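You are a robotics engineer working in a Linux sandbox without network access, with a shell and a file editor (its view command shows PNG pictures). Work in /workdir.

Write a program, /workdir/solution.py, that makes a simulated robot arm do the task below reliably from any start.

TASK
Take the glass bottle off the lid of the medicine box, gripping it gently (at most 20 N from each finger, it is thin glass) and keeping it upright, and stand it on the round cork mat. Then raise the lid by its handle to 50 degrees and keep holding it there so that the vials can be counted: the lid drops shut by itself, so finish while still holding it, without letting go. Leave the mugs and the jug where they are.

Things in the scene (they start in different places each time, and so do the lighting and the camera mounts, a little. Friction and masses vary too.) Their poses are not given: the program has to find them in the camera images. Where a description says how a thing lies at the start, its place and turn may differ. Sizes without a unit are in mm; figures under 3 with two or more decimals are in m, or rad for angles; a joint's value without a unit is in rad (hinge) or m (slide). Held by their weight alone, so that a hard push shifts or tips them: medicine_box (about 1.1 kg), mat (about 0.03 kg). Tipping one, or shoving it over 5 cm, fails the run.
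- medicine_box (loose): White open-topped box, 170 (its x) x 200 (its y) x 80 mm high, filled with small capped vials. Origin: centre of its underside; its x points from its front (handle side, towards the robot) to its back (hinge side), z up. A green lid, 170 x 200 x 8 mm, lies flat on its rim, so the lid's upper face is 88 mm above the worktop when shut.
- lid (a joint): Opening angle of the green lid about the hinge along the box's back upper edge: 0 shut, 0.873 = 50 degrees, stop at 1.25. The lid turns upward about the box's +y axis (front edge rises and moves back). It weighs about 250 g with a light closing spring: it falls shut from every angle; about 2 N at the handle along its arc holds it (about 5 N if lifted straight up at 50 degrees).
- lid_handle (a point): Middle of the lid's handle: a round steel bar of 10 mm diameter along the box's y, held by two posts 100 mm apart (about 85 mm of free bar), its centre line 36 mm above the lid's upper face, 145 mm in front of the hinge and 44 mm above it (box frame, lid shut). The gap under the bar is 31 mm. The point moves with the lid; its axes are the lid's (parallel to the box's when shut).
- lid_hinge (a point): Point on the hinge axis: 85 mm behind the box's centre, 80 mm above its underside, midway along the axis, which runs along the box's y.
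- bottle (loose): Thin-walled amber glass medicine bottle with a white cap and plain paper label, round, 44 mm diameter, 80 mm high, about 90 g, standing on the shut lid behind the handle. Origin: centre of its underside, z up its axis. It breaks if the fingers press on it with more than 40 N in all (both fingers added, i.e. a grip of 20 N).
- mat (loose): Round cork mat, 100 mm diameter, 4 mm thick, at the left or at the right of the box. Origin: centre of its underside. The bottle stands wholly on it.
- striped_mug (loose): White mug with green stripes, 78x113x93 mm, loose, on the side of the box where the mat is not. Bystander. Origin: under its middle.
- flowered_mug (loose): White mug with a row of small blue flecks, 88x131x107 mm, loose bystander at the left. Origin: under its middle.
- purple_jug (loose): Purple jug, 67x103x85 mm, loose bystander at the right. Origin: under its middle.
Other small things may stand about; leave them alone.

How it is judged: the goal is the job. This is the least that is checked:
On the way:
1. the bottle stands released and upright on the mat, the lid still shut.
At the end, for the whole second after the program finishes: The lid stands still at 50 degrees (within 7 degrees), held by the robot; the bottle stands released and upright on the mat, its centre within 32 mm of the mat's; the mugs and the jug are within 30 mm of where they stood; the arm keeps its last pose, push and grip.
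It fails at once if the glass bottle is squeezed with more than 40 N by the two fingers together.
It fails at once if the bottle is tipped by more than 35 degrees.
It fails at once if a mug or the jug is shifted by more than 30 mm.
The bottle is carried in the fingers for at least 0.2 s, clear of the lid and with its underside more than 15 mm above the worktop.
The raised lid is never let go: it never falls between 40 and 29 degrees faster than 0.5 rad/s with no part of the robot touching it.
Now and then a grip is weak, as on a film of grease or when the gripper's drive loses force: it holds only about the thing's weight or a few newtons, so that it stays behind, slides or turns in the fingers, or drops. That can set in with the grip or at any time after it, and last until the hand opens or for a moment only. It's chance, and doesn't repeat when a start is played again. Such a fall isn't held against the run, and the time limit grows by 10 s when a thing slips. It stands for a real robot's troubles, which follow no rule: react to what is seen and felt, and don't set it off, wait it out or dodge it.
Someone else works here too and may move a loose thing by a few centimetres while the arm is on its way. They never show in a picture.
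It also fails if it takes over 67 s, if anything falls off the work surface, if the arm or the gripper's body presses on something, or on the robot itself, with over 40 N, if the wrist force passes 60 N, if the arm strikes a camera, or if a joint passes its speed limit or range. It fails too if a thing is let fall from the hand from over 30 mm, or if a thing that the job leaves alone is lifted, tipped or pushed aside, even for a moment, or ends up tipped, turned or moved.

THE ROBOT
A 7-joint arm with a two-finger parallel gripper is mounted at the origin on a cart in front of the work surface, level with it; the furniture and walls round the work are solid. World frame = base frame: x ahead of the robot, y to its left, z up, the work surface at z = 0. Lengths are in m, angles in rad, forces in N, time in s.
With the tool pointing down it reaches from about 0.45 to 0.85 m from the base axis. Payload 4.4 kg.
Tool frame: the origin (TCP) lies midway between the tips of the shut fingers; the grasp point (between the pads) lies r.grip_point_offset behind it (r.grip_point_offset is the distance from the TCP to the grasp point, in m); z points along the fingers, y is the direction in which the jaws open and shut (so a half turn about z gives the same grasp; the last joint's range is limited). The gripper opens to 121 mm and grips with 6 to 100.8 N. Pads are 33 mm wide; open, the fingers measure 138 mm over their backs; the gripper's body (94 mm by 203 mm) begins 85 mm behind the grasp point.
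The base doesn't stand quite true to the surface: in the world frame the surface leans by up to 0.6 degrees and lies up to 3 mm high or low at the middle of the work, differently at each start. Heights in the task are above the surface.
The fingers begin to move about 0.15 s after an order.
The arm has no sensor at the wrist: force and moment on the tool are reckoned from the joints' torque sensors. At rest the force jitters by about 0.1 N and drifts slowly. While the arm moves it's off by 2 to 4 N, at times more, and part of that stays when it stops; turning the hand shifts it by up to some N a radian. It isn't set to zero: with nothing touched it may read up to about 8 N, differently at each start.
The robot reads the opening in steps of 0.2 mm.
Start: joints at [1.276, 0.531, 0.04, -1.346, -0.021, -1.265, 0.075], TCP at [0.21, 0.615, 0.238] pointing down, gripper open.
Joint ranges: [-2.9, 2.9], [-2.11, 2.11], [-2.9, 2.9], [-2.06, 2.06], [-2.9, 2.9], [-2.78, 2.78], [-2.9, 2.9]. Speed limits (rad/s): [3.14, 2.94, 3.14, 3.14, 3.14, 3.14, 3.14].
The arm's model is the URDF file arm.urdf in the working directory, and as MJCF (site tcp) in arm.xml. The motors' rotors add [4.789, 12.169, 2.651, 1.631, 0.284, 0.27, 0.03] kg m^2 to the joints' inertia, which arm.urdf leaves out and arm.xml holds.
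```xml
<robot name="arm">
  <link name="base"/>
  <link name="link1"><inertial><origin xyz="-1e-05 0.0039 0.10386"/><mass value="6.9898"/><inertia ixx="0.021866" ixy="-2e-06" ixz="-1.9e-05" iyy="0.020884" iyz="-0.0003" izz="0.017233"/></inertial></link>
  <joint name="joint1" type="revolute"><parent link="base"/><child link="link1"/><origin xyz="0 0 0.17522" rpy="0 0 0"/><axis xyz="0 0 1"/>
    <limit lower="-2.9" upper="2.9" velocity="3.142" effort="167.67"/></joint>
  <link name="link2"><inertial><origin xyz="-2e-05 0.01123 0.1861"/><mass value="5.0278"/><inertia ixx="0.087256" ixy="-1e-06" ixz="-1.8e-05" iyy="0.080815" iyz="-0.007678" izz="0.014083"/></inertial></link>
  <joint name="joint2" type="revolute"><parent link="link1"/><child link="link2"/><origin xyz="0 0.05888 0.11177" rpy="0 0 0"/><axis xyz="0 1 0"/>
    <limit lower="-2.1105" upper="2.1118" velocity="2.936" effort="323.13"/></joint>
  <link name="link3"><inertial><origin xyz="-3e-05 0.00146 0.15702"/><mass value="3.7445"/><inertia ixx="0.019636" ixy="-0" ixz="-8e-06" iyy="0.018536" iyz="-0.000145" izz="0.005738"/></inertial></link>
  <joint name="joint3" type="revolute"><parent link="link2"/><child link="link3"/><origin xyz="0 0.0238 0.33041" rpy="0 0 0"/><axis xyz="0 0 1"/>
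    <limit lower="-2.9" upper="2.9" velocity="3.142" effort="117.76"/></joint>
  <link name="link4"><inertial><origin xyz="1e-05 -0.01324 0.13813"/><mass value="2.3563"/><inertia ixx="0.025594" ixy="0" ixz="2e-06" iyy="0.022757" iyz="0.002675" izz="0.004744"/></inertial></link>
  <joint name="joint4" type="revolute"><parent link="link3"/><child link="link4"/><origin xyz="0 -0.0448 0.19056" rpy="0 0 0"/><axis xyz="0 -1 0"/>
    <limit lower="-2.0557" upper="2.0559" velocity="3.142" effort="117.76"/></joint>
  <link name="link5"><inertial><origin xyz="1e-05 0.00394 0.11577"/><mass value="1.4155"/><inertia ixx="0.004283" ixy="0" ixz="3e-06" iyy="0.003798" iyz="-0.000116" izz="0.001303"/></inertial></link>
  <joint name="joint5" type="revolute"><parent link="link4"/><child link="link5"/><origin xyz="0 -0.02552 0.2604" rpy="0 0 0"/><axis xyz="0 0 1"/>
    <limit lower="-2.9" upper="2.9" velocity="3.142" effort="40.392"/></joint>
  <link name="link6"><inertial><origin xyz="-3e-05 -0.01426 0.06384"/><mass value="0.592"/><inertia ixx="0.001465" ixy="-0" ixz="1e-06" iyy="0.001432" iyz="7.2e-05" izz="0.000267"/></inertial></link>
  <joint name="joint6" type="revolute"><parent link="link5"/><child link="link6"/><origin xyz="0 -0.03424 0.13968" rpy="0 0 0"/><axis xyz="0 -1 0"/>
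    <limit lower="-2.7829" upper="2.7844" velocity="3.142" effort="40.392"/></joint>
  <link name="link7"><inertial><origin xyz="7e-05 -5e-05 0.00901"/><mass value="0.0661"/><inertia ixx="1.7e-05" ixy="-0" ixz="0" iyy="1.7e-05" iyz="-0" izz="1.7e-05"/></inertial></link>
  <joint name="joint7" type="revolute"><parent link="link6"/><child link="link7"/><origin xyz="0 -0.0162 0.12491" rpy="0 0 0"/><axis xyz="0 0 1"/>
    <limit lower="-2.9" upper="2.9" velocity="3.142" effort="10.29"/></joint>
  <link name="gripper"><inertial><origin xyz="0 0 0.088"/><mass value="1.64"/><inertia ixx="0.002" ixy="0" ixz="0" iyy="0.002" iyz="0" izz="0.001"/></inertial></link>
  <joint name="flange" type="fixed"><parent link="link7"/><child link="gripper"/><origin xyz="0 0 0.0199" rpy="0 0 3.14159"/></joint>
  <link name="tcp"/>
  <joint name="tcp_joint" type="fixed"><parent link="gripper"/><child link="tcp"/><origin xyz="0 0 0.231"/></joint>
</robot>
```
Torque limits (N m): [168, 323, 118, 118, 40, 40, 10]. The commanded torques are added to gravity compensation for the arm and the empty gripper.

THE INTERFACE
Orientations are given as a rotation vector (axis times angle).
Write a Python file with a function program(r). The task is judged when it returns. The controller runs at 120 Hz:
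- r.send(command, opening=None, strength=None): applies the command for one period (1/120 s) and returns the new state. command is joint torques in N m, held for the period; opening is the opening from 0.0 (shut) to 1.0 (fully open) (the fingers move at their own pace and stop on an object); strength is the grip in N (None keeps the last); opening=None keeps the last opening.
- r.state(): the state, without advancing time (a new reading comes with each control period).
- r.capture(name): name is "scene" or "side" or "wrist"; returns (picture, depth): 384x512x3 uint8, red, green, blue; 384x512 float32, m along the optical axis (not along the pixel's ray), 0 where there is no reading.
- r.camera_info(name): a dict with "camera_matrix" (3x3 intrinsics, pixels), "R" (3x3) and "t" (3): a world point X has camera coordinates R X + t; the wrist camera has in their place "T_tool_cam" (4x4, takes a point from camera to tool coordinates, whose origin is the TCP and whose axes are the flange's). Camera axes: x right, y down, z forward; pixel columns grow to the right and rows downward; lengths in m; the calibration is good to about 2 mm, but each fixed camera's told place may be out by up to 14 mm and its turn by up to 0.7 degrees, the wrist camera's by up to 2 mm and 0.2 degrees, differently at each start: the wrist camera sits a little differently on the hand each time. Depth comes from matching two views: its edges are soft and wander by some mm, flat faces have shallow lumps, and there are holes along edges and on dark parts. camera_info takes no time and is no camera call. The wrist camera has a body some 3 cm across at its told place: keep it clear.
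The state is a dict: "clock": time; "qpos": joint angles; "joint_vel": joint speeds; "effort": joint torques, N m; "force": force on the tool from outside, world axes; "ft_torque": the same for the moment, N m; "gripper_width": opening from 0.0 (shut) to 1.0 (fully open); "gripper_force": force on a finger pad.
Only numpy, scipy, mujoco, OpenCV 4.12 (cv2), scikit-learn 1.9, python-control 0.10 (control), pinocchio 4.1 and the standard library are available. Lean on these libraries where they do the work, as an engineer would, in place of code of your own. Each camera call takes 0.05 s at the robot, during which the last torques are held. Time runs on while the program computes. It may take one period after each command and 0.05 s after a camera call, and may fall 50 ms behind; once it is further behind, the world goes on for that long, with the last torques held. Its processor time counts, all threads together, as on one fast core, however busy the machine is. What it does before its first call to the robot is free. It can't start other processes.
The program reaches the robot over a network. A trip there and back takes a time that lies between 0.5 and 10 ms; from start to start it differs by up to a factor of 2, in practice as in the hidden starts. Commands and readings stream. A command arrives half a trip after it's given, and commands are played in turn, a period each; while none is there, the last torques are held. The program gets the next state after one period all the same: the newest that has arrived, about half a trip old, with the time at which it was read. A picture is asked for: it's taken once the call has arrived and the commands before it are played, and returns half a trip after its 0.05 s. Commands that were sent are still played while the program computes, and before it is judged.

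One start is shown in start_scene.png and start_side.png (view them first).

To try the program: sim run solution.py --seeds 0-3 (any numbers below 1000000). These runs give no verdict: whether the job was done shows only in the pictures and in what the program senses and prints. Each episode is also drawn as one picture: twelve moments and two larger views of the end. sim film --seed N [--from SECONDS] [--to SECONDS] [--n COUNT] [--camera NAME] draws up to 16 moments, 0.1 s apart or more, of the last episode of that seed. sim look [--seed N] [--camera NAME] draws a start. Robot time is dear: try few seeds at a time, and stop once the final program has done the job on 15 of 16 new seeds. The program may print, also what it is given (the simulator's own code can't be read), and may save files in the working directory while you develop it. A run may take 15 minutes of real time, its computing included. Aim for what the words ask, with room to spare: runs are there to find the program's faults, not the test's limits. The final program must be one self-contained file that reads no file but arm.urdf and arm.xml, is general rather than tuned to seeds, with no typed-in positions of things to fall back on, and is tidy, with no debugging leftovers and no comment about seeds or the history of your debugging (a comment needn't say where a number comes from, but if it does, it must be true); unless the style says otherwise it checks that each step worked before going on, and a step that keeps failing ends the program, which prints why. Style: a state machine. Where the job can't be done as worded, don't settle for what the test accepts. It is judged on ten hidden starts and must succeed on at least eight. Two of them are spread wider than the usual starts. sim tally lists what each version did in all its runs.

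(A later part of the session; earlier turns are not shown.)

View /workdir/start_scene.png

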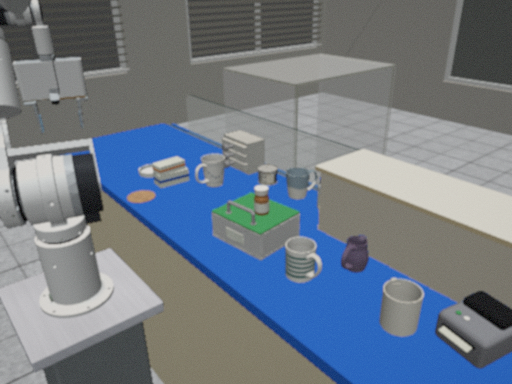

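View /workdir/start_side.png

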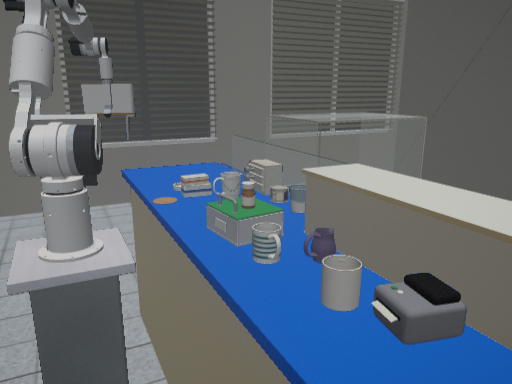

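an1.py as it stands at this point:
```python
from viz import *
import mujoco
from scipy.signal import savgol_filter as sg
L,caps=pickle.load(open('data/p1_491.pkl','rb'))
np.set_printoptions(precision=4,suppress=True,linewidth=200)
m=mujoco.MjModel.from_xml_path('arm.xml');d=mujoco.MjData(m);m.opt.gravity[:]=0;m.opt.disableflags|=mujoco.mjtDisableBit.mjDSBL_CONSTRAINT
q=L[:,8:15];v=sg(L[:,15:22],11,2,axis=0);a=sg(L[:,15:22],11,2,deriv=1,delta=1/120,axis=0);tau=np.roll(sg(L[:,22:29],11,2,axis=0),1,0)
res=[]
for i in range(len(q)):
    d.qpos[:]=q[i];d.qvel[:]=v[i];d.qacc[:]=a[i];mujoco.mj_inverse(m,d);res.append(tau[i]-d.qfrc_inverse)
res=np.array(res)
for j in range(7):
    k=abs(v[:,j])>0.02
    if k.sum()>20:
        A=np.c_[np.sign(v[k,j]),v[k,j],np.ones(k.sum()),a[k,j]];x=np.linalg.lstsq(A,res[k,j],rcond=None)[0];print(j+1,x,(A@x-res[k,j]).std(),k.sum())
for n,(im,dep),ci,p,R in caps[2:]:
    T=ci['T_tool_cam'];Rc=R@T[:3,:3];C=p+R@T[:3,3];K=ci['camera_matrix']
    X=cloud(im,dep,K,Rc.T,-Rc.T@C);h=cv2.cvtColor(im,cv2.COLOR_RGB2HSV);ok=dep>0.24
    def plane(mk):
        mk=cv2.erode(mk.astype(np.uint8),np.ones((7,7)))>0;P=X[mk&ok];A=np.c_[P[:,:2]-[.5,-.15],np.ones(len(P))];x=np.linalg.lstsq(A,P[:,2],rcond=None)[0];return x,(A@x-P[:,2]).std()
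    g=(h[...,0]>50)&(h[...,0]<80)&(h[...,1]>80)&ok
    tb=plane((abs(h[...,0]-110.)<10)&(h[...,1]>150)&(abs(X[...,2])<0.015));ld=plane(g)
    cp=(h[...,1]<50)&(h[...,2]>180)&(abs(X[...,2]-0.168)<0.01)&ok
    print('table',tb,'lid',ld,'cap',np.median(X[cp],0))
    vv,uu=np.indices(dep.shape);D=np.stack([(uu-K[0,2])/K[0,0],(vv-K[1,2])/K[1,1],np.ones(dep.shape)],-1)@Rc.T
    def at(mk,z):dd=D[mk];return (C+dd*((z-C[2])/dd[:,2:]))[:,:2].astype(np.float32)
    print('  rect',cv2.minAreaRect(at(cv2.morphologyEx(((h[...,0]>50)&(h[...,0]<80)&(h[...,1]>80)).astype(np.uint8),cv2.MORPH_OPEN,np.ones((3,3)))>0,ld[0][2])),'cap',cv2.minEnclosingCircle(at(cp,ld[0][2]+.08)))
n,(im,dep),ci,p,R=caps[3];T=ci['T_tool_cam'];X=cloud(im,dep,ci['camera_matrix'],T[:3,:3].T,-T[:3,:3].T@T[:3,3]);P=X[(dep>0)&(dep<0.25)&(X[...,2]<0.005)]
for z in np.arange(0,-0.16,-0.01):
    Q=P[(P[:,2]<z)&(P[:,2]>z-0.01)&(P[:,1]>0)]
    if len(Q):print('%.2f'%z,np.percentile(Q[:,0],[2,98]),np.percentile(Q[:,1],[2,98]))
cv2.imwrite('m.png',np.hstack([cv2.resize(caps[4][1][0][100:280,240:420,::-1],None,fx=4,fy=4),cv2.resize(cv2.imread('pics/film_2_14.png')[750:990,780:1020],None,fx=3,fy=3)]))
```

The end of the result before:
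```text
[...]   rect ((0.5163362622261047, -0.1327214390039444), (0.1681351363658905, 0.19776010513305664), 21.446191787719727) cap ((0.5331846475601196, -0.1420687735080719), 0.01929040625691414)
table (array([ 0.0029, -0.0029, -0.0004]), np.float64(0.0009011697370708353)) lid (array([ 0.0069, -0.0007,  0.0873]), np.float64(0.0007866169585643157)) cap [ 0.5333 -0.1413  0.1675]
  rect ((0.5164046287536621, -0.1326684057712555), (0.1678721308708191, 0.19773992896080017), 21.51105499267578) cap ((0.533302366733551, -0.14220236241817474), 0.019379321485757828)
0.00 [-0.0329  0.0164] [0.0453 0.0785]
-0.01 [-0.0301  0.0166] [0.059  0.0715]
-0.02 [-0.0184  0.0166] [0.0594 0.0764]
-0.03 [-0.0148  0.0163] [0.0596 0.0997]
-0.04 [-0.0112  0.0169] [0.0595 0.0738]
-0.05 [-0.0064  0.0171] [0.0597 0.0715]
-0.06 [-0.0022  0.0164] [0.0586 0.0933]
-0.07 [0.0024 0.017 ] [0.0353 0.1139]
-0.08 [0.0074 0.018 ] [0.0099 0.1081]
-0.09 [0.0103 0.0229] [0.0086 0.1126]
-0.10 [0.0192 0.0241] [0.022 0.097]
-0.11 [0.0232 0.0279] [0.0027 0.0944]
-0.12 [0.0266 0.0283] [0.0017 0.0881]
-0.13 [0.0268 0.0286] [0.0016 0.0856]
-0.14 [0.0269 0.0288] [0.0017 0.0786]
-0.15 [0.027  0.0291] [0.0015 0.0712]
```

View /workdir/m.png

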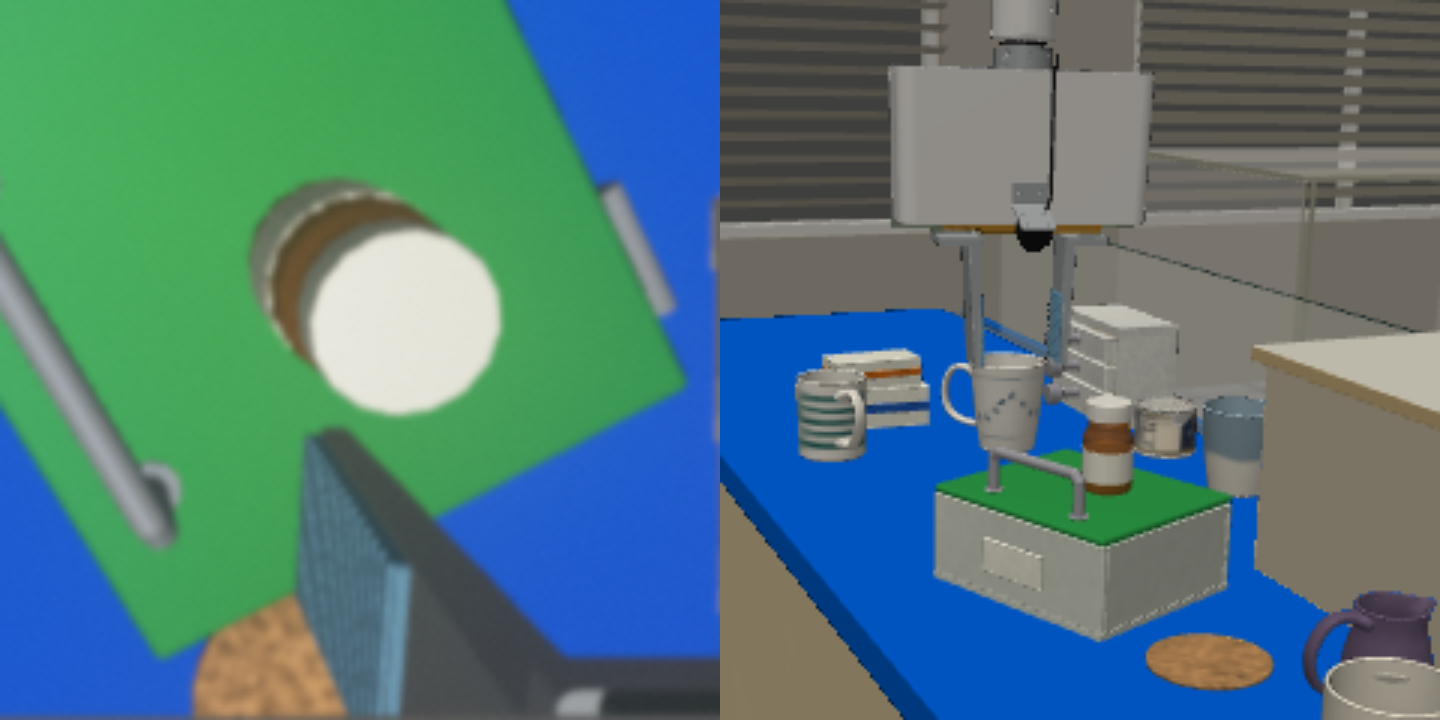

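```bash
cd /workdir; cat > solution.py <<'E'
"""Stand the glass bottle on the cork mat, then raise the box's lid to 50 degrees and hold it.

A hand pose is the vector [x, y, z, yaw, pitch, roll] of the TCP; with all three angles zero
the fingers point down and the wrist camera is on the side of +x. "Height" always means height
above the measured worktop.
"""
from collections import Counter, namedtuple
from enum import Enum, auto

import cv2
import mujoco
import numpy as np
from scipy.interpolate import CubicSpline
from scipy.optimize import least_squares
from scipy.spatial.transform import Rotation

cv2.setNumThreads(1)

# The things (m, rad).
LID_HALF = np.array([0.085, 0.100])
LID_TOP = 0.088
HINGE = np.array([0.085, 0.0, 0.080])           # in the box's frame
HINGE_TO_BAR = np.array([-0.145, 0.0, 0.044])   # lid shut
BAR_DIAMETER, BAR_HALF_LENGTH = 0.010, 0.055
LID_GOAL = np.radians(50)
BOTTLE_RADIUS, BOTTLE_HEIGHT, CAP_RADIUS = 0.022, 0.080, 0.019
MAT_RADIUS, MAT_TOP = 0.050, 0.004

# The hand (m).
MAX_OPENING = 0.121
FINGER_THICKNESS, FINGER_HALF_WIDTH = 0.012, 0.017
BODY_HALF, BODY_FRONT = (0.047, 0.102), -0.096

# How the job is done (m, N, s).
BOTTLE_GRIP, BAR_GRIP = 13.0, 20.0
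BOTTLE_TIP_HEIGHT = 0.016       # fingertips above the bottle's underside
BAR_TIP_DEPTH = 0.018           # fingertips below the bar's centre line
RELEASE_OPENING = 0.068
SURVEY_HEIGHT, TRAVEL_HEIGHT = 0.32, 0.21
CLEARANCE = 0.018
BUMP_FORCE = 12.0
MAX_FAILURES = 4

Box = namedtuple("Box", "xy yaw")
Bottle = namedtuple("Bottle", "xy base")        # base: height of its underside


class StepFailed(Exception):
    """A step's check did not pass; `resume` is the state to go on from, or None to give up."""

    def __init__(self, why, resume=None):
        super().__init__(why)
        self.resume = resume


# ---------------------------------------------------------------- geometry

def turn(angle):
    c, s = np.cos(angle), np.sin(angle)
    return np.array([[c, -s], [s, c]])


def azimuth(p):
    return np.arctan2(p[1], p[0])


def distance(a, b):
    return np.linalg.norm(np.asarray(a)[..., :2] - np.asarray(b)[..., :2], axis=-1)


def orientation(pose):
    return Rotation.from_euler("ZYX", pose[3:]).as_matrix() * [1, -1, -1]


def at_level(pose, z):
    return np.r_[pose[:2], z, pose[3:]]


def sweep(start, end):
    """Path u -> pose that is straight in cylinder coordinates, so that it swings round the base."""
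    def polar(pose):
        return np.r_[np.hypot(*pose[:2]), azimuth(pose), pose[2:]]

    a, b = polar(start), polar(end)

    def path(u):
        c = a + u * (b - a)
        return np.r_[c[0] * np.cos(c[1]), c[0] * np.sin(c[1]), c[2:]]
    return path


def outside_rectangle(xy, half):
    """Signed distance of points from the outline of a rectangle round the origin."""
    d = np.abs(xy) - half
    return np.linalg.norm(np.maximum(d, 0), axis=-1) + np.minimum(d.max(axis=-1), 0)


def in_box_frame(box, xy):
    return (xy - box.xy) @ turn(box.yaw)


def fit_plane(points):
    """Coefficients of z = a x + b y + c, with the outliers trimmed."""
    terms = np.c_[points[:, :2], np.ones(len(points))]
    error = np.abs(points[:, 2] - np.median(points[:, 2]))
    keep = np.ones(len(points), bool)
    for _ in range(4):
        plane = np.linalg.lstsq(terms[keep], points[keep, 2], rcond=None)[0]
        error = np.abs(terms @ plane - points[:, 2])
        keep = error <= 3 * np.median(error)
    return plane


# ---------------------------------------------------------------- the arm

class Arm:
    """Computed-torque tracking of hand paths, and the gripper."""

    KP = np.array([324, 324, 324, 324, 324, 324, 450])
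    KD = 30.0
    KI = np.array([1200, 1200, 1200, 1200, 1500, 1500, 2500])
    DRY_FRICTION = np.array([2.0, 2.7, 1.3, 1.3, 0.4, 0.45, 0.12])
    VISCOUS_FRICTION = np.array([2.5, 4.0, 1.0, 1.0, 0.4, 0.4, 0.18])
    TORQUE_LIMIT = np.array([168, 323, 118, 118, 40, 40, 10])
    JOINT_SPEED = 1.7
    MOVING = [0, 1, 3, 4, 5, 6]     # joint 3 stays put, which keeps the elbow up
    PERIOD = 1 / 120

    def __init__(self, r):
        self.r = r
        self.model = mujoco.MjModel.from_xml_path("arm.xml")
        self.model.opt.gravity[:] = 0
        self.model.opt.disableflags |= mujoco.mjtDisableBit.mjDSBL_CONSTRAINT
        self.data = mujoco.MjData(self.model)
        self.state = r.state()
        self.home = self.state["qpos"].copy()
        self.q = self.home.copy()
        p, R, _ = self.kinematics(self.q)
        self.pose = np.r_[p, Rotation.from_matrix(R * [1, -1, -1]).as_euler("ZYX")]
        self.integral = np.zeros(7)
        self.force = self.state["force"].copy()
        self.opening, self.strength = MAX_OPENING, BOTTLE_GRIP

    @property
    def clock(self):
        return self.state["clock"]

    @property
    def width(self):
        return self.state["gripper_width"] * MAX_OPENING

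    def kinematics(self, q):
        self.data.qpos[:] = q
        mujoco.mj_kinematics(self.model, self.data)
        mujoco.mj_comPos(self.model, self.data)
        J = np.zeros((6, 7))
        mujoco.mj_jacSite(self.model, self.data, J[:3], J[3:], 0)
        return self.data.site_xpos[0].copy(), self.data.site_xmat[0].reshape(3, 3).copy(), J

    def solve(self, pose, q=None, margin=0.02):
        """Joint angles for a pose, at least `margin` inside their ranges, or None."""
        if q is None:
            q = np.r_[azimuth(pose), self.home[1:6], azimuth(pose) - pose[3]]
        q, goal = q.copy(), orientation(pose)
        for _ in range(20):
            p, R, J = self.kinematics(q)
            error = np.r_[pose[:3] - p, cv2.Rodrigues(goal @ R.T)[0].ravel()]
            if np.abs(error).max() < 1e-6:
                return q if np.all(np.abs(q) < self.model.jnt_range[:, 1] - margin) else None
            step = np.linalg.solve(J[:, self.MOVING], error)
            q[self.MOVING] += step / max(1.0, np.abs(step).max() / 0.4)
        return None

    def command(self, qd=0.0, qdd=0.0, damping=KD):
        """One control period towards self.q."""
        error = self.q - self.state["qpos"]
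        self.integral = np.clip(self.integral + self.KI * error * self.PERIOD, -8, 8)
        self.data.qpos[:], self.data.qvel[:] = self.state["qpos"], qd
        self.data.qacc[:] = (qdd + self.KP * error + self.integral
                             + damping * (qd - self.state["joint_vel"]))
        mujoco.mj_inverse(self.model, self.data)
        torque = (self.data.qfrc_inverse + self.DRY_FRICTION * np.tanh(qd / 0.01)
                  + self.VISCOUS_FRICTION * qd)
        self.state = self.r.send(np.clip(torque, -self.TORQUE_LIMIT, self.TORQUE_LIMIT),
                                 opening=self.opening / MAX_OPENING, strength=self.strength)
        self.force += 0.4 * (self.state["force"] - self.force)

    def hold(self, duration):
        """Stand still. The last torque leaves out the noisy damping term, as it may be held long."""
        end = self.clock + duration
        while self.clock < end:
            self.command()
        self.command(damping=0.0)

    def follow(self, path, duration, watch=None, force_limit=BUMP_FORCE):
        """Follow path(0..1) with minimum jerk.

        Brakes early and returns the reason if watch(u) gives one, or "contact" if the force on
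        the hand changes by more than force_limit. Returns None if it got to the end.
        """
        knots = np.linspace(0, 1, 17)
        joints = [self.q]
        for u in knots[1:]:
            joints.append(self.solve(path(u), joints[-1]))
            if joints[-1] is None:
                raise StepFailed(f"the hand cannot reach {path(u)[:3].round(3)}")
        spline = CubicSpline(knots, joints)
        duration = max(duration, 1.875 * np.abs(spline(knots, 1)).max() / self.JOINT_SPEED)

        def track(u, rate, acceleration):
            self.q, slope = spline(u), spline(u, 1)
            self.command(slope * rate, slope * acceleration + spline(u, 2) * rate ** 2)

        self.command()
        self.command()
        start, force, reason, s = self.clock, self.force.copy(), None, 0.0
        while s < 1 and not reason:
            s = min((self.clock - start) / duration, 1.0)
            u = s ** 3 * (10 - 15 * s + 6 * s * s)
            rate = 30 * (s * (1 - s)) ** 2 / duration
            track(u, rate, 60 * s * (1 - s) * (1 - 2 * s) / duration ** 2)
            if np.linalg.norm(self.force - force) > force_limit:
                reason = "contact"
            elif watch:
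                reason = watch(u)
        if reason:
            u = min(u + rate * (self.clock - start - s * duration), 1.0)
            braking = np.abs(spline(u, 1)).max() * rate / 4.0
            steps = int(braking / self.PERIOD) + 1
            for left in range(steps - 1, -1, -1):
                track(u, rate * left / steps, -rate / (steps * self.PERIOD))
                u = min(u + rate * left / steps * self.PERIOD, 1.0)
        self.q, self.pose = spline(u), path(u)
        self.command()
        return reason

    def move(self, pose, speed=0.35, **limits):
        """Sweep to a pose at about `speed` on average; returns as follow does."""
        length = np.linalg.norm(pose[:3] - self.pose[:3])
        angle = np.abs(pose[3:] - self.pose[3:]).max()
        if length < 2e-4 and angle < 2e-3:
            return None
        duration = max(0.25, length / speed, 1.8 * np.sqrt(length), 0.9 * np.sqrt(angle))
        return self.follow(sweep(self.pose, pose), duration, **limits)

    def set_fingers(self, opening, strength=None):
        """Order an opening and wait until the fingers have stopped."""
        self.opening, self.strength = opening, strength or self.strength
        self.hold(0.25)
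        for _ in range(20):
            before = self.width
            self.hold(0.06)
            if abs(self.width - before) < 0.0005:
                break

    def capture(self, name):
        picture, depth = self.r.capture(name)
        self.state = self.r.state()
        return picture, depth, self.r.camera_info(name)


# ---------------------------------------------------------------- seeing

def grow(mask, pixels):
    return cv2.dilate(mask.astype(np.uint8), np.ones((2 * pixels + 1,) * 2, np.uint8)) > 0


def shrink(mask, pixels):
    return ~grow(~mask, pixels)


def blobs(mask, least):
    """Masks of the connected regions of at least `least` pixels, the largest first."""
    _, labels, stats, _ = cv2.connectedComponentsWithStats(mask.astype(np.uint8))
    areas = stats[1:, cv2.CC_STAT_AREA]
    return (labels == i + 1 for i in np.argsort(-areas) if areas[i] >= least)


def pixel_rays(camera_matrix, rows, columns):
    v, u = np.meshgrid(rows, columns, indexing="ij")
    return (np.dstack([u, v, np.ones_like(u)]) @ np.linalg.inv(camera_matrix).T).astype(np.float32)


class View:
    """A colour and depth picture placed in the world, and the things found in it."""

    def __init__(self, arm, name, worktop):
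        picture, self.depth, info = arm.capture(name)
        self.valid = self.depth > 0
        self.hand = np.zeros_like(self.valid)
        rays = pixel_rays(info["camera_matrix"], *map(np.arange, self.depth.shape))
        if name == "wrist":
            p, R, _ = arm.kinematics(arm.state["qpos"])
            mount = info["T_tool_cam"]
            self.origin, axes = p + R @ mount[:3, 3], R @ mount[:3, :3]
            self.hand = self.valid & (rays @ mount[2, :3] * self.depth + mount[2, 3] < 0.004)
        else:
            self.origin, axes = -info["R"].T @ info["t"], info["R"].T
        self.rays = rays @ axes.T.astype(np.float32)
        self.points = self.rays * self.depth[..., None] + self.origin.astype(np.float32)
        self.set_worktop(worktop)
        red, green, blue = np.moveaxis(picture.astype(np.float32), 2, 0)
        self.brightness = picture.max(axis=2).astype(np.float32) + 1
        self.greenness = (green - np.maximum(red, blue)) / self.brightness
        self.brownness = (red - blue) / self.brightness
        self.white = picture.min(axis=2) > 0.7 * self.brightness

    def set_worktop(self, plane):
        self.normal, self.offset = np.r_[-plane[:2], 1.0].astype(np.float32), float(plane[2])
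        self.height = self.points @ self.normal - self.offset

    def between(self, low, high):
        return self.valid & (self.height > low) & (self.height < high)

    def project(self, mask, height):
        """Where the rays of the masked pixels meet the level at a height (x, y)."""
        rays = self.rays[mask]
        reach = (height + self.offset - self.origin @ self.normal) / (rays @ self.normal)
        return self.origin[:2] + rays[:, :2] * reach[:, None]

    def outline(self, mask, height):
        """Points on the edge of a flat region, except where something higher may hide it."""
        contours, _ = cv2.findContours(mask.astype(np.uint8), cv2.RETR_EXTERNAL,
                                       cv2.CHAIN_APPROX_NONE)
        edge = cv2.drawContours(np.zeros(mask.shape, np.uint8), contours, -1, 1) > 0
        edge &= ~grow(self.between(height + 0.014, np.inf), 6)
        edge[:3] = edge[-3:] = edge[:, :3] = edge[:, -3:] = False
        return self.project(edge, height)

    def disc(self, mask, height, radius):
        """Centre of a level disc if the region is one, or a good part of one; else None."""
        edge = self.outline(mask, height)
        if len(edge) < 25:
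            return None
        area = self.project(mask, height)
        fit = least_squares(lambda centre: distance(edge, centre) - radius, area.mean(axis=0),
                            loss="cauchy", f_scale=0.0015, x_scale=0.01, max_nfev=30)
        on_circle = np.abs(fit.fun) < 0.003
        sectors = np.unique(np.floor(azimuth((edge[on_circle] - fit.x).T) / np.radians(15)))
        if (on_circle.mean() < 0.55 or len(sectors) < 7
                or np.mean(distance(area, fit.x) < radius + 0.004) < 0.9):
            return None
        return fit.x

    def worktop(self):
        points = self.points[shrink(self.between(-0.015, 0.015), 2)][::10]
        return fit_plane(points) if len(points) > 500 else None

    def rough_box(self):
        green = (self.greenness > 0.12) & self.between(LID_TOP - 0.045, LID_TOP + 0.045)
        for region in blobs(grow(green, 1), 200):
            return np.median(self.points[region & green, :2], axis=0).astype(float)
        return None

    def box(self, guess=None):
        """The box, from the outline of its shut lid."""
        green = self.greenness > 0.10
        level = self.between(LID_TOP - 0.012, LID_TOP + 0.012)
        if np.count_nonzero(green & level) < 2000:
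            return None
        region = next(blobs(green & grow(green & level, 6), 2000), None)
        edge = [] if region is None else self.outline(region, LID_TOP)
        if len(edge) < 100:
            return None
        centre, size, degrees = cv2.minAreaRect(edge.astype(np.float32))
        yaw = np.radians(degrees + (90 if size[0] > size[1] else 0))
        starts = [np.r_[centre, yaw]] + ([np.r_[guess.xy, guess.yaw]] if guess else [])

        def misfit(x):
            return outside_rectangle(in_box_frame(Box(x[:2], x[2]), edge), LID_HALF - 0.0007)

        fit = min((least_squares(misfit, start, loss="cauchy", f_scale=0.002, max_nfev=30,
                                 x_scale=[0.01, 0.01, 0.1]) for start in starts),
                  key=lambda fit: fit.cost)
        box = Box(fit.x[:2], (fit.x[2] + np.pi / 2) % np.pi - np.pi / 2)
        on_sides = np.abs(np.abs(in_box_frame(box, edge)) - LID_HALF) < 0.003
        if on_sides.any(axis=1).mean() < 0.6 or on_sides.sum(axis=0).min() < 30:
            return None
        return box

    def lid_angle(self, box):
        """Opening angle from the slope of the green face, or None if too little of it shows."""
        points = self.points[shrink(self.greenness > 0.10, 4) & self.valid][::5]
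        points = points[outside_rectangle(in_box_frame(box, points[:, :2]), LID_HALF) < 0.02]
        if len(points) < 200:
            return None
        slope = (fit_plane(points)[:2] + self.normal[:2]) @ turn(box.yaw)
        return np.arctan(-slope[0])

    def mat(self):
        low = self.between(-0.008, 0.014)
        brown = self.brownness > 0.0
        for region in blobs(brown & grow(brown & low & (self.brownness > 0.15), 3), 400):
            centre = self.disc(region, MAT_TOP, MAT_RADIUS)
            if centre is not None:
                return centre
        return None

    def standing_bottle(self, near, within):
        """The upright bottle, from the top of its cap, on the lid, the mat or the worktop."""
        nearby = distance(self.points, near) < within + CAP_RADIUS
        found = []
        for base in (LID_TOP, MAT_TOP / 2):
            top = base + BOTTLE_HEIGHT
            level = self.between(top - 0.007, top + 0.007) & self.white & nearby
            for core in blobs(shrink(grow(level, 1), 3), 60):
                height = np.median(self.height[core & level])
                shade = self.brightness / np.median(self.brightness[core])
                face = self.white & (np.abs(shade - 1) < 0.14) & grow(core, 10)
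                region = next(blobs(face | core, 60))
                centre = self.disc(region, height, CAP_RADIUS)
                if centre is not None:
                    found.append(Bottle(centre, height - BOTTLE_HEIGHT))
        return min(found, key=lambda bottle: distance(bottle.xy, near), default=None)


class Obstacles:
    """Height map of what stands on the worktop."""

    CELL = 0.008
    CORNER = np.array([0.25, -0.9])
    SHAPE = (100, 225)

    def __init__(self):
        self.seen = np.zeros(self.SHAPE)
        self.furniture = np.zeros(self.SHAPE)

    def _highest(self, view, mask):
        cells = np.floor((view.points[mask, :2] - self.CORNER) / self.CELL).astype(int)
        inside = np.all((cells >= 0) & (cells < self.SHAPE), axis=1)
        grid = np.full(self.SHAPE, -np.inf)
        np.maximum.at(grid, tuple(cells[inside].T), view.height[mask][inside].astype(float))
        return grid

    def add_furniture(self, view, hand):
        """From a fixed camera: what is taller than the things, well away from the robot."""
        tall = view.between(0.20, 0.40) & (distance(view.points, hand) > 0.25)
        tall &= np.linalg.norm(view.points[..., :2], axis=2) > 0.5
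        self.furniture = np.maximum(self._highest(view, shrink(tall, 1)), 0)

    def update(self, view):
        mask = view.between(-0.02, 0.40) & ~grow(view.hand, 12)
        mask[1::2] = False
        grid = self._highest(view, mask)
        self.seen = np.where(np.isfinite(grid), grid, self.seen)

    def tops(self, box, bottle_xy):
        """Points (x, y, height) on top of all but the bottle; the box is put in from its pose."""
        grid = np.maximum(self.seen, self.furniture)
        cells = np.argwhere(grid > 0.012)
        points = np.c_[(cells + 0.5) * self.CELL + self.CORNER, grid[tuple(cells.T)]]
        apart = outside_rectangle(in_box_frame(box, points[:, :2]), LID_HALF) > 0.012
        apart &= distance(points, bottle_xy) > BOTTLE_RADIUS + 0.016
        lid = [(x, y, LID_TOP) for x in np.linspace(-LID_HALF[0], LID_HALF[0] + 0.008, 19)
               for y in np.linspace(-LID_HALF[1], LID_HALF[1], 21)]
        bar = [HINGE + HINGE_TO_BAR + (x, y, BAR_DIAMETER / 2)
               for x in (-BAR_DIAMETER / 2, BAR_DIAMETER / 2)
               for y in np.linspace(-BAR_HALF_LENGTH, BAR_HALF_LENGTH, 15)]
        model = np.vstack([lid, bar])
        model[:, :2] = model[:, :2] @ turn(box.yaw).T + box.xy
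        return np.vstack([points[apart], model])


def hand_clearance(pose, opening, tops):
    """Least distance from the points to the fingers and the body, or to their way down there."""
    local = (tops - pose[:3]) @ orientation(pose)
    least = np.inf
    for half, front in (((FINGER_HALF_WIDTH, opening / 2 + FINGER_THICKNESS), 0.0),
                        (BODY_HALF, BODY_FRONT)):
        gaps = np.c_[np.abs(local[:, :2]) - half, local[:, 2] - front]
        least = np.linalg.norm(np.maximum(gaps, 0), axis=1).min(initial=least)
    return least


# ---------------------------------------------------------------- the job

class State(Enum):
    SURVEY = auto()
    FIND_BOTTLE = auto()
    GRIP_BOTTLE = auto()
    CARRY_BOTTLE = auto()
    PLACE_BOTTLE = auto()
    RESCUE_BOTTLE = auto()
    CHECK_BOTTLE = auto()
    FIND_HANDLE = auto()
    GRIP_HANDLE = auto()
    RAISE_LID = auto()
    HOLD_LID = auto()
    LOWER_LID = auto()
    DONE = auto()


class Job:
    """The state machine: each state's method checks its own result and returns the next state."""

    def __init__(self, r):
        self.arm = Arm(r)
        self.obstacles = Obstacles()
        self.worktop = np.zeros(3)
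        self.box = self.mat = self.bottle = None
        self.yaw = self.pitch = self.opening = None     # the grip planned for the bottle
        self.cap_level = None                           # cap above the TCP when gripped
        self.slide = 0.0                                # how far the bottle has slid since
        self.last_check = 0.0
        self.side = self.lean = None                    # the grip planned for the handle
        self.angle = 0.0                                # lid angle that the hand stands at

    def run(self):
        state, failures = State.SURVEY, Counter()
        while state is not State.DONE:
            print(f"{self.arm.clock:5.1f} s  {state.name}")
            try:
                state = getattr(self, state.name.lower())()
            except StepFailed as failure:
                failures[state] += 1
                if failure.resume is None or failures[state] >= MAX_FAILURES:
                    print(f"GAVE UP in {state.name}: {failure}")
                    self.arm.hold(0.2)
                    return
                print(f"         {failure}")
                state = failure.resume
        print(f"{self.arm.clock:5.1f} s  DONE")

    # ------------------------------------------------------------ shared moves and looks

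    def pose(self, xy, height, yaw, pitch=0.0, roll=0.0):
        return np.r_[xy, self.worktop @ np.r_[xy, 1] + height, yaw, pitch, roll]

    def height(self):
        return self.arm.pose[2] - self.worktop @ np.r_[self.arm.pose[:2], 1]

    def go(self, pose, resume, speed=0.35):
        if self.arm.move(pose, speed):
            raise StepFailed("the hand bumped into something", resume)

    def rise(self, height):
        """Straight up, with room in the force limit for leaving a contact."""
        if self.height() < height:
            top = at_level(self.arm.pose, self.arm.pose[2] + height - self.height())
            if self.arm.move(top, force_limit=2.5 * BUMP_FORCE):
                raise StepFailed("the hand is caught on something")

    def look(self, settle=0.1):
        self.arm.hold(settle)
        view = View(self.arm, "wrist", self.worktop)
        self.arm.hold(0.0)
        return view

    def look_down_on(self, xy, height, resume):
        """Take a picture of a place from above and note the box, the mat and the obstacles."""
        self.rise(TRAVEL_HEIGHT - 0.03)
        reach = np.hypot(*xy)
        self.go(self.pose(xy * max(reach - 0.03, 0.45) / reach, height, azimuth(xy)), resume)
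        view = self.look()
        self.note(view)
        return view

    def note(self, view):
        self.obstacles.update(view)
        self.box = view.box(self.box) or self.box
        self.arm.hold(0.0)
        mat = view.mat()
        self.mat = self.mat if mat is None else mat
        self.arm.hold(0.0)

    def tops(self, bottle_xy):
        tops = self.obstacles.tops(self.box, bottle_xy)
        tops[:, 2] += np.c_[tops[:, :2], np.ones(len(tops))] @ self.worktop
        return tops

    # ------------------------------------------------------------ finding the things

    def survey(self):
        self.arm.hold(0.0)
        for name in ("side", "scene"):
            view = View(self.arm, name, self.worktop)
            found = view.rough_box()
            if name == "side" or found is not None:
                rough = found
        if rough is None:
            raise StepFailed("the fixed cameras do not show the box", State.SURVEY)
        if not self.obstacles.furniture.any():
            self.obstacles.add_furniture(view, self.arm.pose)
        for side in (1, -1):
            if self.mat is None:
                self.look_down_on(np.array([rough[0] - 0.05, 0.3 * side]), SURVEY_HEIGHT,
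                                  State.SURVEY)
        view = self.look_down_on(rough, SURVEY_HEIGHT - 0.03, State.SURVEY)
        worktop = view.worktop()
        if worktop is None:
            raise StepFailed("the worktop does not show round the box", State.SURVEY)
        self.worktop = worktop
        view.set_worktop(worktop)
        self.box = view.box(self.box)
        if self.box is None or self.mat is None:
            raise StepFailed("the box or the mat was not found", State.SURVEY)
        self.bottle = view.standing_bottle(self.box.xy, 0.12)
        if self.bottle is None:
            raise StepFailed("no bottle stands on the lid", State.SURVEY)
        return State.GRIP_BOTTLE

    def find_bottle(self):
        """Let go, back off and look for the bottle round where it was last."""
        self.arm.set_fingers(max(RELEASE_OPENING, self.arm.opening))
        view = self.look_down_on(self.bottle.xy, SURVEY_HEIGHT - 0.05, State.FIND_BOTTLE)
        bottle = view.standing_bottle(self.bottle.xy, 0.2)
        if bottle is None:
            raise StepFailed("the bottle does not stand anywhere in sight", State.FIND_BOTTLE)
        self.bottle = bottle
        return State.FIND_HANDLE if self.bottle_on_mat() else State.GRIP_BOTTLE

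    def bottle_on_mat(self):
        return (distance(self.bottle.xy, self.mat) < MAT_RADIUS - BOTTLE_RADIUS - 0.010
                and self.bottle.base < 0.02)

    # ------------------------------------------------------------ the bottle

    def bottle_pose(self, xy, base, yaw, pitch):
        """Hand pose with the middle of the pads on the axis of a bottle standing at xy."""
        tips = xy - 0.02 * np.tan(pitch) * turn(yaw)[:, 0]
        return self.pose(tips, base + BOTTLE_TIP_HEIGHT, yaw, pitch)

    def best_yaw(self, xy, base, pitch, opening, tops, preferred, margin):
        """(clearance, yaw) for the hand on a bottle: clear enough, then near the preferred yaw."""
        floor = self.pose(xy, base, 0.0)[2]
        tops = tops[(distance(tops, xy) < 0.2) & (tops[:, 2] > floor + 0.008)]
        options = []
        for yaw in preferred + np.radians(np.arange(-105, 106, 15)):
            pose = self.bottle_pose(xy, base, yaw, pitch)
            options.append((min(hand_clearance(pose, opening, tops), 0.03), yaw, pose))
        options.sort(key=lambda option: 0.006 * abs(option[1] - preferred) - option[0])
        for clearance, yaw, pose in options:
            if self.arm.solve(pose, margin=margin) is not None:
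                return clearance, yaw
        return -1.0, preferred

    def plan_bottle_grip(self):
        """Choose yaw, opening and pitch; the hand leans only if it has to for reach."""
        tops = self.tops(self.bottle.xy)
        plans = []
        for pitch in np.radians([0, 5, 10, 15]):
            at_mat, _ = self.best_yaw(self.mat, MAT_TOP, pitch, RELEASE_OPENING, tops,
                                      azimuth(self.mat), 0.10)
            for opening in (0.100, RELEASE_OPENING):
                here, yaw = self.best_yaw(*self.bottle, pitch, opening, tops,
                                          azimuth(self.bottle.xy), 0.04)
                plans.append((min(here, at_mat, CLEARANCE), yaw, pitch, opening))
                self.arm.hold(0.0)
            if max(plan[0] for plan in plans) >= CLEARANCE:
                break
        clearance, self.yaw, self.pitch, self.opening = max(plans, key=lambda plan: plan[0])
        if clearance < 0.004:
            raise StepFailed("no room or no reach for the hand at the bottle or the mat",
                             State.FIND_BOTTLE)

    def bottle_shift(self):
        """Look again; returns how far the bottle is from where it was thought to be."""
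        view = self.look()
        bottle = view.standing_bottle(self.bottle.xy, 0.08)
        if bottle is None:
            raise StepFailed("the bottle is not where it was", State.FIND_BOTTLE)
        shift, self.bottle = distance(bottle.xy, self.bottle.xy), bottle
        if shift > 0.008:
            self.note(view)
        return shift

    def grip_bottle(self):
        self.plan_bottle_grip()
        self.arm.opening, self.arm.strength = self.opening, BOTTLE_GRIP

        def grip(above=0.0):
            return self.bottle_pose(self.bottle.xy, self.bottle.base + above, self.yaw, self.pitch)

        hover = BOTTLE_HEIGHT - BOTTLE_TIP_HEIGHT + 0.025
        if self.bottle.base + hover < TRAVEL_HEIGHT - 0.05:
            self.go(grip(TRAVEL_HEIGHT - self.bottle.base), State.FIND_BOTTLE)
        self.go(grip(hover), State.FIND_BOTTLE)
        if self.bottle_shift() > 0.008:
            raise StepFailed("the bottle has moved", State.GRIP_BOTTLE)
        self.go(grip(), State.FIND_BOTTLE, speed=0.11)
        if self.bottle_shift() > 0.005:
            self.rise(self.bottle.base + BOTTLE_TIP_HEIGHT + hover)
            raise StepFailed("the bottle is not midway between the fingers", State.GRIP_BOTTLE)
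        self.arm.set_fingers(0.0, BOTTLE_GRIP)
        self.cap_level, self.slide = self.cap_above_tips(), 0.0
        if abs(self.arm.width - 2 * BOTTLE_RADIUS) > 0.004 or self.cap_level is None:
            raise StepFailed("the fingers did not close on the bottle", State.FIND_BOTTLE)
        return State.CARRY_BOTTLE

    def cap_above_tips(self):
        """Level of the top of what is between the fingers, above the TCP; None if nothing is."""
        _, depth, info = self.arm.capture("wrist")
        self.last_check = self.arm.clock
        rays = pixel_rays(info["camera_matrix"], *(np.arange(0, n, 3) for n in depth.shape))
        depth, mount = depth[::3, ::3], info["T_tool_cam"]
        points = (rays * depth[..., None])[depth > 0] @ mount[:3, :3].T + mount[:3, 3]
        points = points[(np.abs(points[:, 1]) < 0.012) & (points[:, 2] > BODY_FRONT + 0.018)
                        & (points[:, 2] < 0.01) & (np.abs(points[:, 0]) < 0.04)]
        if len(points) < 20:
            return None
        return np.percentile(points @ [np.sin(-self.pitch), 0, -np.cos(self.pitch)], 80)

    def watch_bottle(self, _=None):
        """Reason to stop if the bottle is sliding or gone: by feel, and now and then by sight."""
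        if self.arm.width < 2 * BOTTLE_RADIUS - 0.003:
            return "the bottle slid out of the pads"
        if self.arm.clock - self.last_check > 0.15:
            level = self.cap_above_tips()
            self.slide = BOTTLE_HEIGHT if level is None else self.cap_level - level
            if self.slide > 0.006:
                return f"the bottle slid {1000 * self.slide:.0f} mm in the fingers"
        return None

    def carry(self, pose, speed):
        reason = self.arm.move(pose, speed, watch=self.watch_bottle)
        if reason:
            raise StepFailed(reason, State.RESCUE_BOTTLE)

    def mat_pose(self, tops):
        clearance, yaw = self.best_yaw(self.mat, MAT_TOP, self.pitch, RELEASE_OPENING, tops,
                                       azimuth(self.mat), 0.03)
        if clearance < 0.004:
            raise StepFailed("no room or no reach for the hand at the mat", State.RESCUE_BOTTLE)
        return self.bottle_pose(self.mat, MAT_TOP, yaw, self.pitch)

    def carry_level(self, goal, tops):
        """Lowest level of the TCP at which bottle and hand pass over everything on the way."""
        way = [sweep(self.arm.pose, goal)(u) for u in np.linspace(0, 1, 20)]
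        level = max(self.arm.pose[2], goal[2]) + 0.022
        for pose in way:
            local = np.abs((tops[:, :2] - pose[:2]) @ turn(pose[3]))
            under_bottle = np.hypot(*local.T) < BOTTLE_RADIUS + FINGER_THICKNESS + CLEARANCE
            under_body = np.all(local < np.add(BODY_HALF, CLEARANCE), axis=1)
            level = max(level, tops[under_bottle, 2].max(initial=0) + BOTTLE_TIP_HEIGHT + 0.022,
                        tops[under_body, 2].max(initial=0) + BODY_FRONT + 0.03)
        return level

    def carry_bottle(self):
        tops = self.tops(self.bottle.xy)
        goal = self.mat_pose(tops)
        level = self.carry_level(goal, tops)
        self.carry(at_level(self.arm.pose, level), 0.08)
        self.carry(at_level(goal, level), 0.18)
        return State.PLACE_BOTTLE

    def place_bottle(self):
        for above in (None, 0.03):
            if above:
                self.carry(at_level(goal, min(self.arm.pose[2], goal[2] + above)), 0.15)
            view = self.look(0.03)
            mat = view.mat()
            if mat is None and not above:
                raise StepFailed("the mat is not under the bottle", State.RESCUE_BOTTLE)
            shift = 0.0 if mat is None else distance(mat, self.mat)
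            self.mat = self.mat if mat is None else mat
            self.obstacles.update(view)
            if shift > 0.012:
                raise StepFailed("the mat has moved", State.CARRY_BOTTLE)
            if not above:
                goal = self.mat_pose(self.tops(self.bottle.xy))
                if abs(goal[3] - self.arm.pose[3]) > 0.01:
                    self.carry(at_level(goal, self.arm.pose[2]), 0.1)
        self.set_down(self.bottle_pose(self.mat, MAT_TOP, goal[3], self.pitch))
        self.bottle = Bottle(self.mat, MAT_TOP)
        return State.CHECK_BOTTLE

    def set_down(self, pose):
        """Lower the bottle until it is felt to stand, and let go."""
        near = at_level(pose, min(self.arm.pose[2], pose[2] + max(self.slide, 0) + 0.007))
        if not self.arm.move(near, 0.15, force_limit=7.0):
            self.arm.move(at_level(pose, pose[2] - 0.002), 0.02, force_limit=4.0)
        self.arm.set_fingers(RELEASE_OPENING)

    def rescue_bottle(self):
        """Stand a slipping bottle on the nearest free, flat spot, to grip it afresh."""
        here = self.arm.pose[:2] + 0.02 * np.tan(self.pitch) * turn(self.arm.pose[3])[:, 0]
        if self.arm.width < 2 * CAP_RADIUS - 0.012:
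            self.bottle = Bottle(here, 0.0)
            return State.FIND_BOTTLE
        tops = self.tops(self.bottle.xy)
        tops = tops[distance(tops, here) < 0.3]
        steps = np.arange(-0.12, 0.121, 0.01)
        spots = here + np.array([(x, y) for x in steps for y in steps])
        for xy in spots[np.argsort(distance(spots, here))]:
            base = self.support_at(xy)
            if base is None:
                continue
            pose = self.bottle_pose(xy, base, self.arm.pose[3], self.pitch)
            higher = tops[tops[:, 2] > pose[2] - BOTTLE_TIP_HEIGHT + 0.008]
            if (distance(higher, xy).min(initial=1) > BOTTLE_RADIUS + 0.010
                    and hand_clearance(pose, RELEASE_OPENING, higher) > 0.008
                    and self.arm.solve(pose) is not None):
                self.arm.move(at_level(pose, self.arm.pose[2]), 0.2)
                self.set_down(pose)
                self.bottle = Bottle(xy, base)
                return State.FIND_BOTTLE
        raise StepFailed("there is no free spot to stand the bottle on")

    def support_at(self, xy):
        """Height of the flat face that would carry the whole bottle at xy, or None at an edge."""
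        from_lid = outside_rectangle(in_box_frame(self.box, xy), LID_HALF)
        from_mat = distance(xy, self.mat) - MAT_RADIUS
        if min(abs(from_lid), abs(from_mat)) < BOTTLE_RADIUS + 0.003:
            return None
        return LID_TOP if from_lid < 0 else MAT_TOP if from_mat < 0 else 0.0

    def check_bottle(self):
        self.rise(TRAVEL_HEIGHT - 0.03)
        view = self.look()
        bottle, mat = view.standing_bottle(self.bottle.xy, 0.08), view.mat()
        if bottle is None or mat is None:
            raise StepFailed("the bottle is not seen standing on the mat", State.FIND_BOTTLE)
        self.bottle, self.mat = bottle, mat
        print(f"         bottle {1000 * distance(bottle.xy, mat):.0f} mm from the mat's centre")
        if not self.bottle_on_mat():
            raise StepFailed("the bottle stands too near the mat's edge", State.FIND_BOTTLE)
        return State.FIND_HANDLE

    # ------------------------------------------------------------ the lid

    def bar_pose(self, angle, above=0.0):
        """Hand pose on the bar at a lid angle; any lean is given up as the lid rises."""
        x, _, height = HINGE + Rotation.from_euler("y", angle).apply(HINGE_TO_BAR)
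        lean = self.lean * (1 - angle / LID_GOAL)
        back = above - BAR_TIP_DEPTH
        xy = self.box.xy + turn(self.box.yaw)[:, 0] * (x + back * np.sin(lean))
        return self.pose(xy, height + back * np.cos(lean), self.box.yaw + self.side * np.pi / 2,
                         roll=self.side * lean)

    def plan_bar_grip(self):
        """Choose the wrist's side, and the least lean away from the base that gives the reach."""
        sides = sorted((1, -1), key=lambda side: abs(self.box.yaw + side * np.pi / 2
                                                     - azimuth(self.box.xy)))
        for self.lean in np.radians([0, 5, 10, 15, 20, 25]):
            for self.side in sides:
                if all(self.arm.solve(self.bar_pose(angle), margin=0.05) is not None
                       for angle in np.linspace(0, LID_GOAL, 4)):
                    return
        raise StepFailed("the handle is out of reach")

    def bar_shift(self):
        """Look again; returns how far the bar is from where it was thought to be."""
        box = self.look().box(self.box)
        if box is None:
            raise StepFailed("the shut lid is not in sight", State.FIND_HANDLE)
        before = self.bar_pose(0.0)
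        self.box = box
        after = self.bar_pose(0.0)
        return distance(before, after) + BAR_HALF_LENGTH * abs(before[3] - after[3])

    def find_handle(self):
        self.arm.opening = 0.09
        self.rise(TRAVEL_HEIGHT - 0.03)
        self.plan_bar_grip()
        self.go(self.bar_pose(0.0, 0.13), State.FIND_HANDLE)
        self.bar_shift()
        return State.GRIP_HANDLE

    def grip_handle(self):
        self.plan_bar_grip()
        self.go(self.bar_pose(0.0, 0.045), State.FIND_HANDLE)
        if self.bar_shift() > 0.008:
            raise StepFailed("the box has moved", State.GRIP_HANDLE)
        self.go(self.bar_pose(0.0), State.FIND_HANDLE, speed=0.07)
        if self.bar_shift() > 0.005:
            raise StepFailed("the bar is not midway between the fingers", State.FIND_HANDLE)
        self.go(self.bar_pose(0.0), State.FIND_HANDLE)
        self.arm.set_fingers(0.0, BAR_GRIP)
        self.angle = 0.0
        if abs(self.arm.width - BAR_DIAMETER) > 0.003:
            raise StepFailed("the fingers did not close on the bar", State.LOWER_LID)
        return State.RAISE_LID

    def swing_lid(self, angle, speed=0.35, watch=True):
        """Move the hand along the bar's arc; returns the reason if it had to stop."""
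        start = self.angle

        def feel(u):
            self.angle = start + u * (angle - start)
            if watch and abs(self.arm.width - BAR_DIAMETER) > 0.004:
                return "the bar slipped out of the grip"
            return None

        return self.arm.follow(lambda u: self.bar_pose(start + u * (angle - start)),
                               max(0.5, abs(angle - start) / speed), feel, force_limit=20.0)

    def measure_lid(self):
        """The lid's angle as seen, provided that it has followed the hand."""
        seen = self.look().lid_angle(self.box)
        if seen is None or abs(self.arm.width - BAR_DIAMETER) > 0.004:
            raise StepFailed("the lid is no longer in the hand", State.LOWER_LID)
        print(f"         lid at {np.degrees(seen):.1f} degrees, hand at {np.degrees(self.angle):.1f}")
        if abs(seen - self.angle) > np.radians(4):
            raise StepFailed("the lid has not followed the hand", State.LOWER_LID)
        return seen

    def raise_lid(self):
        for angle in (np.radians(10), LID_GOAL):
            reason = self.swing_lid(angle)
            if reason:
                raise StepFailed(reason, State.LOWER_LID)
            self.measure_lid()
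        return State.HOLD_LID

    def hold_lid(self):
        self.arm.hold(0.4)
        error = self.measure_lid() - LID_GOAL
        if abs(error) > np.radians(2):
            self.swing_lid(self.angle - error)
            raise StepFailed("the lid's angle needed trimming", State.HOLD_LID)
        return State.DONE

    def lower_lid(self):
        """Take a badly held lid back down before letting go; if it has fallen, just open."""
        if self.angle > 0 and self.arm.width > BAR_DIAMETER - 0.004:
            self.swing_lid(0.0, watch=False)
        self.arm.set_fingers(0.06)
        return State.FIND_HANDLE


def program(r):
    Job(r).run()
E
cat > dev.py <<'E'
import numpy as np, pickle, zlib, traceback
ns={'__name__':'sol'}
exec(compile(open('solution.py').read(),'solution.py','exec'),ns)
class Proxy:
    def __init__(s,r): s.r=r; s.log=[]; s.caps=[]; s.grip_point_offset=r.grip_point_offset; s.job=None
    def state(s): return s.r.state()
    def camera_info(s,n): return s.r.camera_info(n)
    def send(s,t,opening=None,strength=None):
        st=s.r.send(t,opening=opening,strength=strength)
        s.log.append(np.r_[st['clock'],s.job.arm.q,st['qpos'],st['force'],st['gripper_width']*121,st['gripper_force'],opening*121,s.job.slide*1e3]); return st
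    def capture(s,n):
        c=s.r.capture(n); j=s.job; s.caps.append((n,c,s.r.camera_info(n),s.r.state(),j.worktop,j.box,j.mat,j.bottle)); return c
def program(r):
    p=Proxy(r); p.job=j=ns['Job'](p)
    if 'inject' in globals(): inject(p,j,ns)
    try: j.run()
    except Exception: print(traceback.format_exc())
    finally:
        name='data/r%04d.pkl'%(zlib.crc32(r.camera_info('scene')['t'].tobytes())%10000)
        print(name,'box',j.box,'mat',j.mat,'pitch',j.pitch,'lean',j.lean)
        pickle.dump((np.array(p.log),[c[:5]+(c[5] and tuple(c[5]),c[6],c[7] and tuple(c[7])) for c in p.caps]),open(name,'wb'))
E
cat > off.py <<'E'
import numpy as np,pickle,time,solution as S
class R:
    def state(s): return dict(qpos=np.array([1.276,0.531,0.04,-1.346,-0.021,-1.265,0.075]),force=np.zeros(3),clock=0)
arm=S.Arm(R())
def view(c,worktop=None):
    arm.capture=lambda n:(c[1][0],c[1][1],c[2]); arm.state=c[3]
    return S.View(arm,c[0],c[4] if worktop is None else worktop)
E
python3 -c "
from off import *
L,caps=pickle.load(open('data/p1_491.pkl','rb'))
for n,c,ci,p,Rm in caps:
    k=arm.kinematics; arm.kinematics=lambda q:(p,Rm,0)
    t=time.time();v=view((n,c,ci,{'qpos':0},np.zeros(3)));t1=time.time()
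    if n=='scene': print(v.rough_box()); o=S.Obstacles();o.add_furniture(v,arm.pose);print(o.furniture.max(),(o.furniture>0).sum());continue
    b=v.box();t2=time.time();m=v.mat();t3=time.time();bo=v.standing_bottle(np.array([.52,-.13]),.12);t4=time.time()
    print(b,m,bo,b and v.lid_angle(b),np.diff([t,t1,t2,t3,t4]).round(3))
"
```

```text
[ 0.48424584 -0.15333349]
0.22482100129127502 1637
Box(xy=array([ 0.49539216, -0.11858896]), yaw=np.float64(-1.2002943315013614)) None None 0.002192116161360296 [0.02  0.007 0.001 0.005]
Box(xy=array([ 0.51597225, -0.13180468]), yaw=np.float64(0.37647215459629524)) [ 0.53555239 -0.32357853] Bottle(xy=array([ 0.53335018, -0.14126436]), base=np.float32(0.087498695)) -0.009506732917470161 [0.014 0.004 0.005 0.008]
Box(xy=array([ 0.51588268, -0.13192281]), yaw=np.float64(0.3751476158769598)) [ 0.53423519 -0.32429211] Bottle(xy=array([ 0.53338286, -0.1415152 ]), base=np.float32(0.087867066)) -0.008290728413212092 [0.014 0.004 0.004 0.013]
Box(xy=array([ 0.51610777, -0.13299497]), yaw=np.float64(0.3768810139635874)) None Bottle(xy=array([ 0.53370474, -0.14252448]), base=np.float32(0.08764292)) -0.005957619725985347 [0.013 0.003 0.001 0.008]
Box(xy=array([ 0.51583944, -0.13272693]), yaw=np.float64(0.37657900739884287)) None Bottle(xy=array([ 0.53369341, -0.14258603]), base=np.float32(0.08759005)) -0.00639965569579449 [0.017 0.004 0.003 0.008]
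Box(xy=array([ 0.51585708, -0.13289843]), yaw=np.float64(0.37671490684406983)) None Bottle(xy=array([ 0.53372021, -0.14255222]), base=np.float32(0.08765717)) -0.006279660056916578 [0.014 0.004 0.001 0.009]
```

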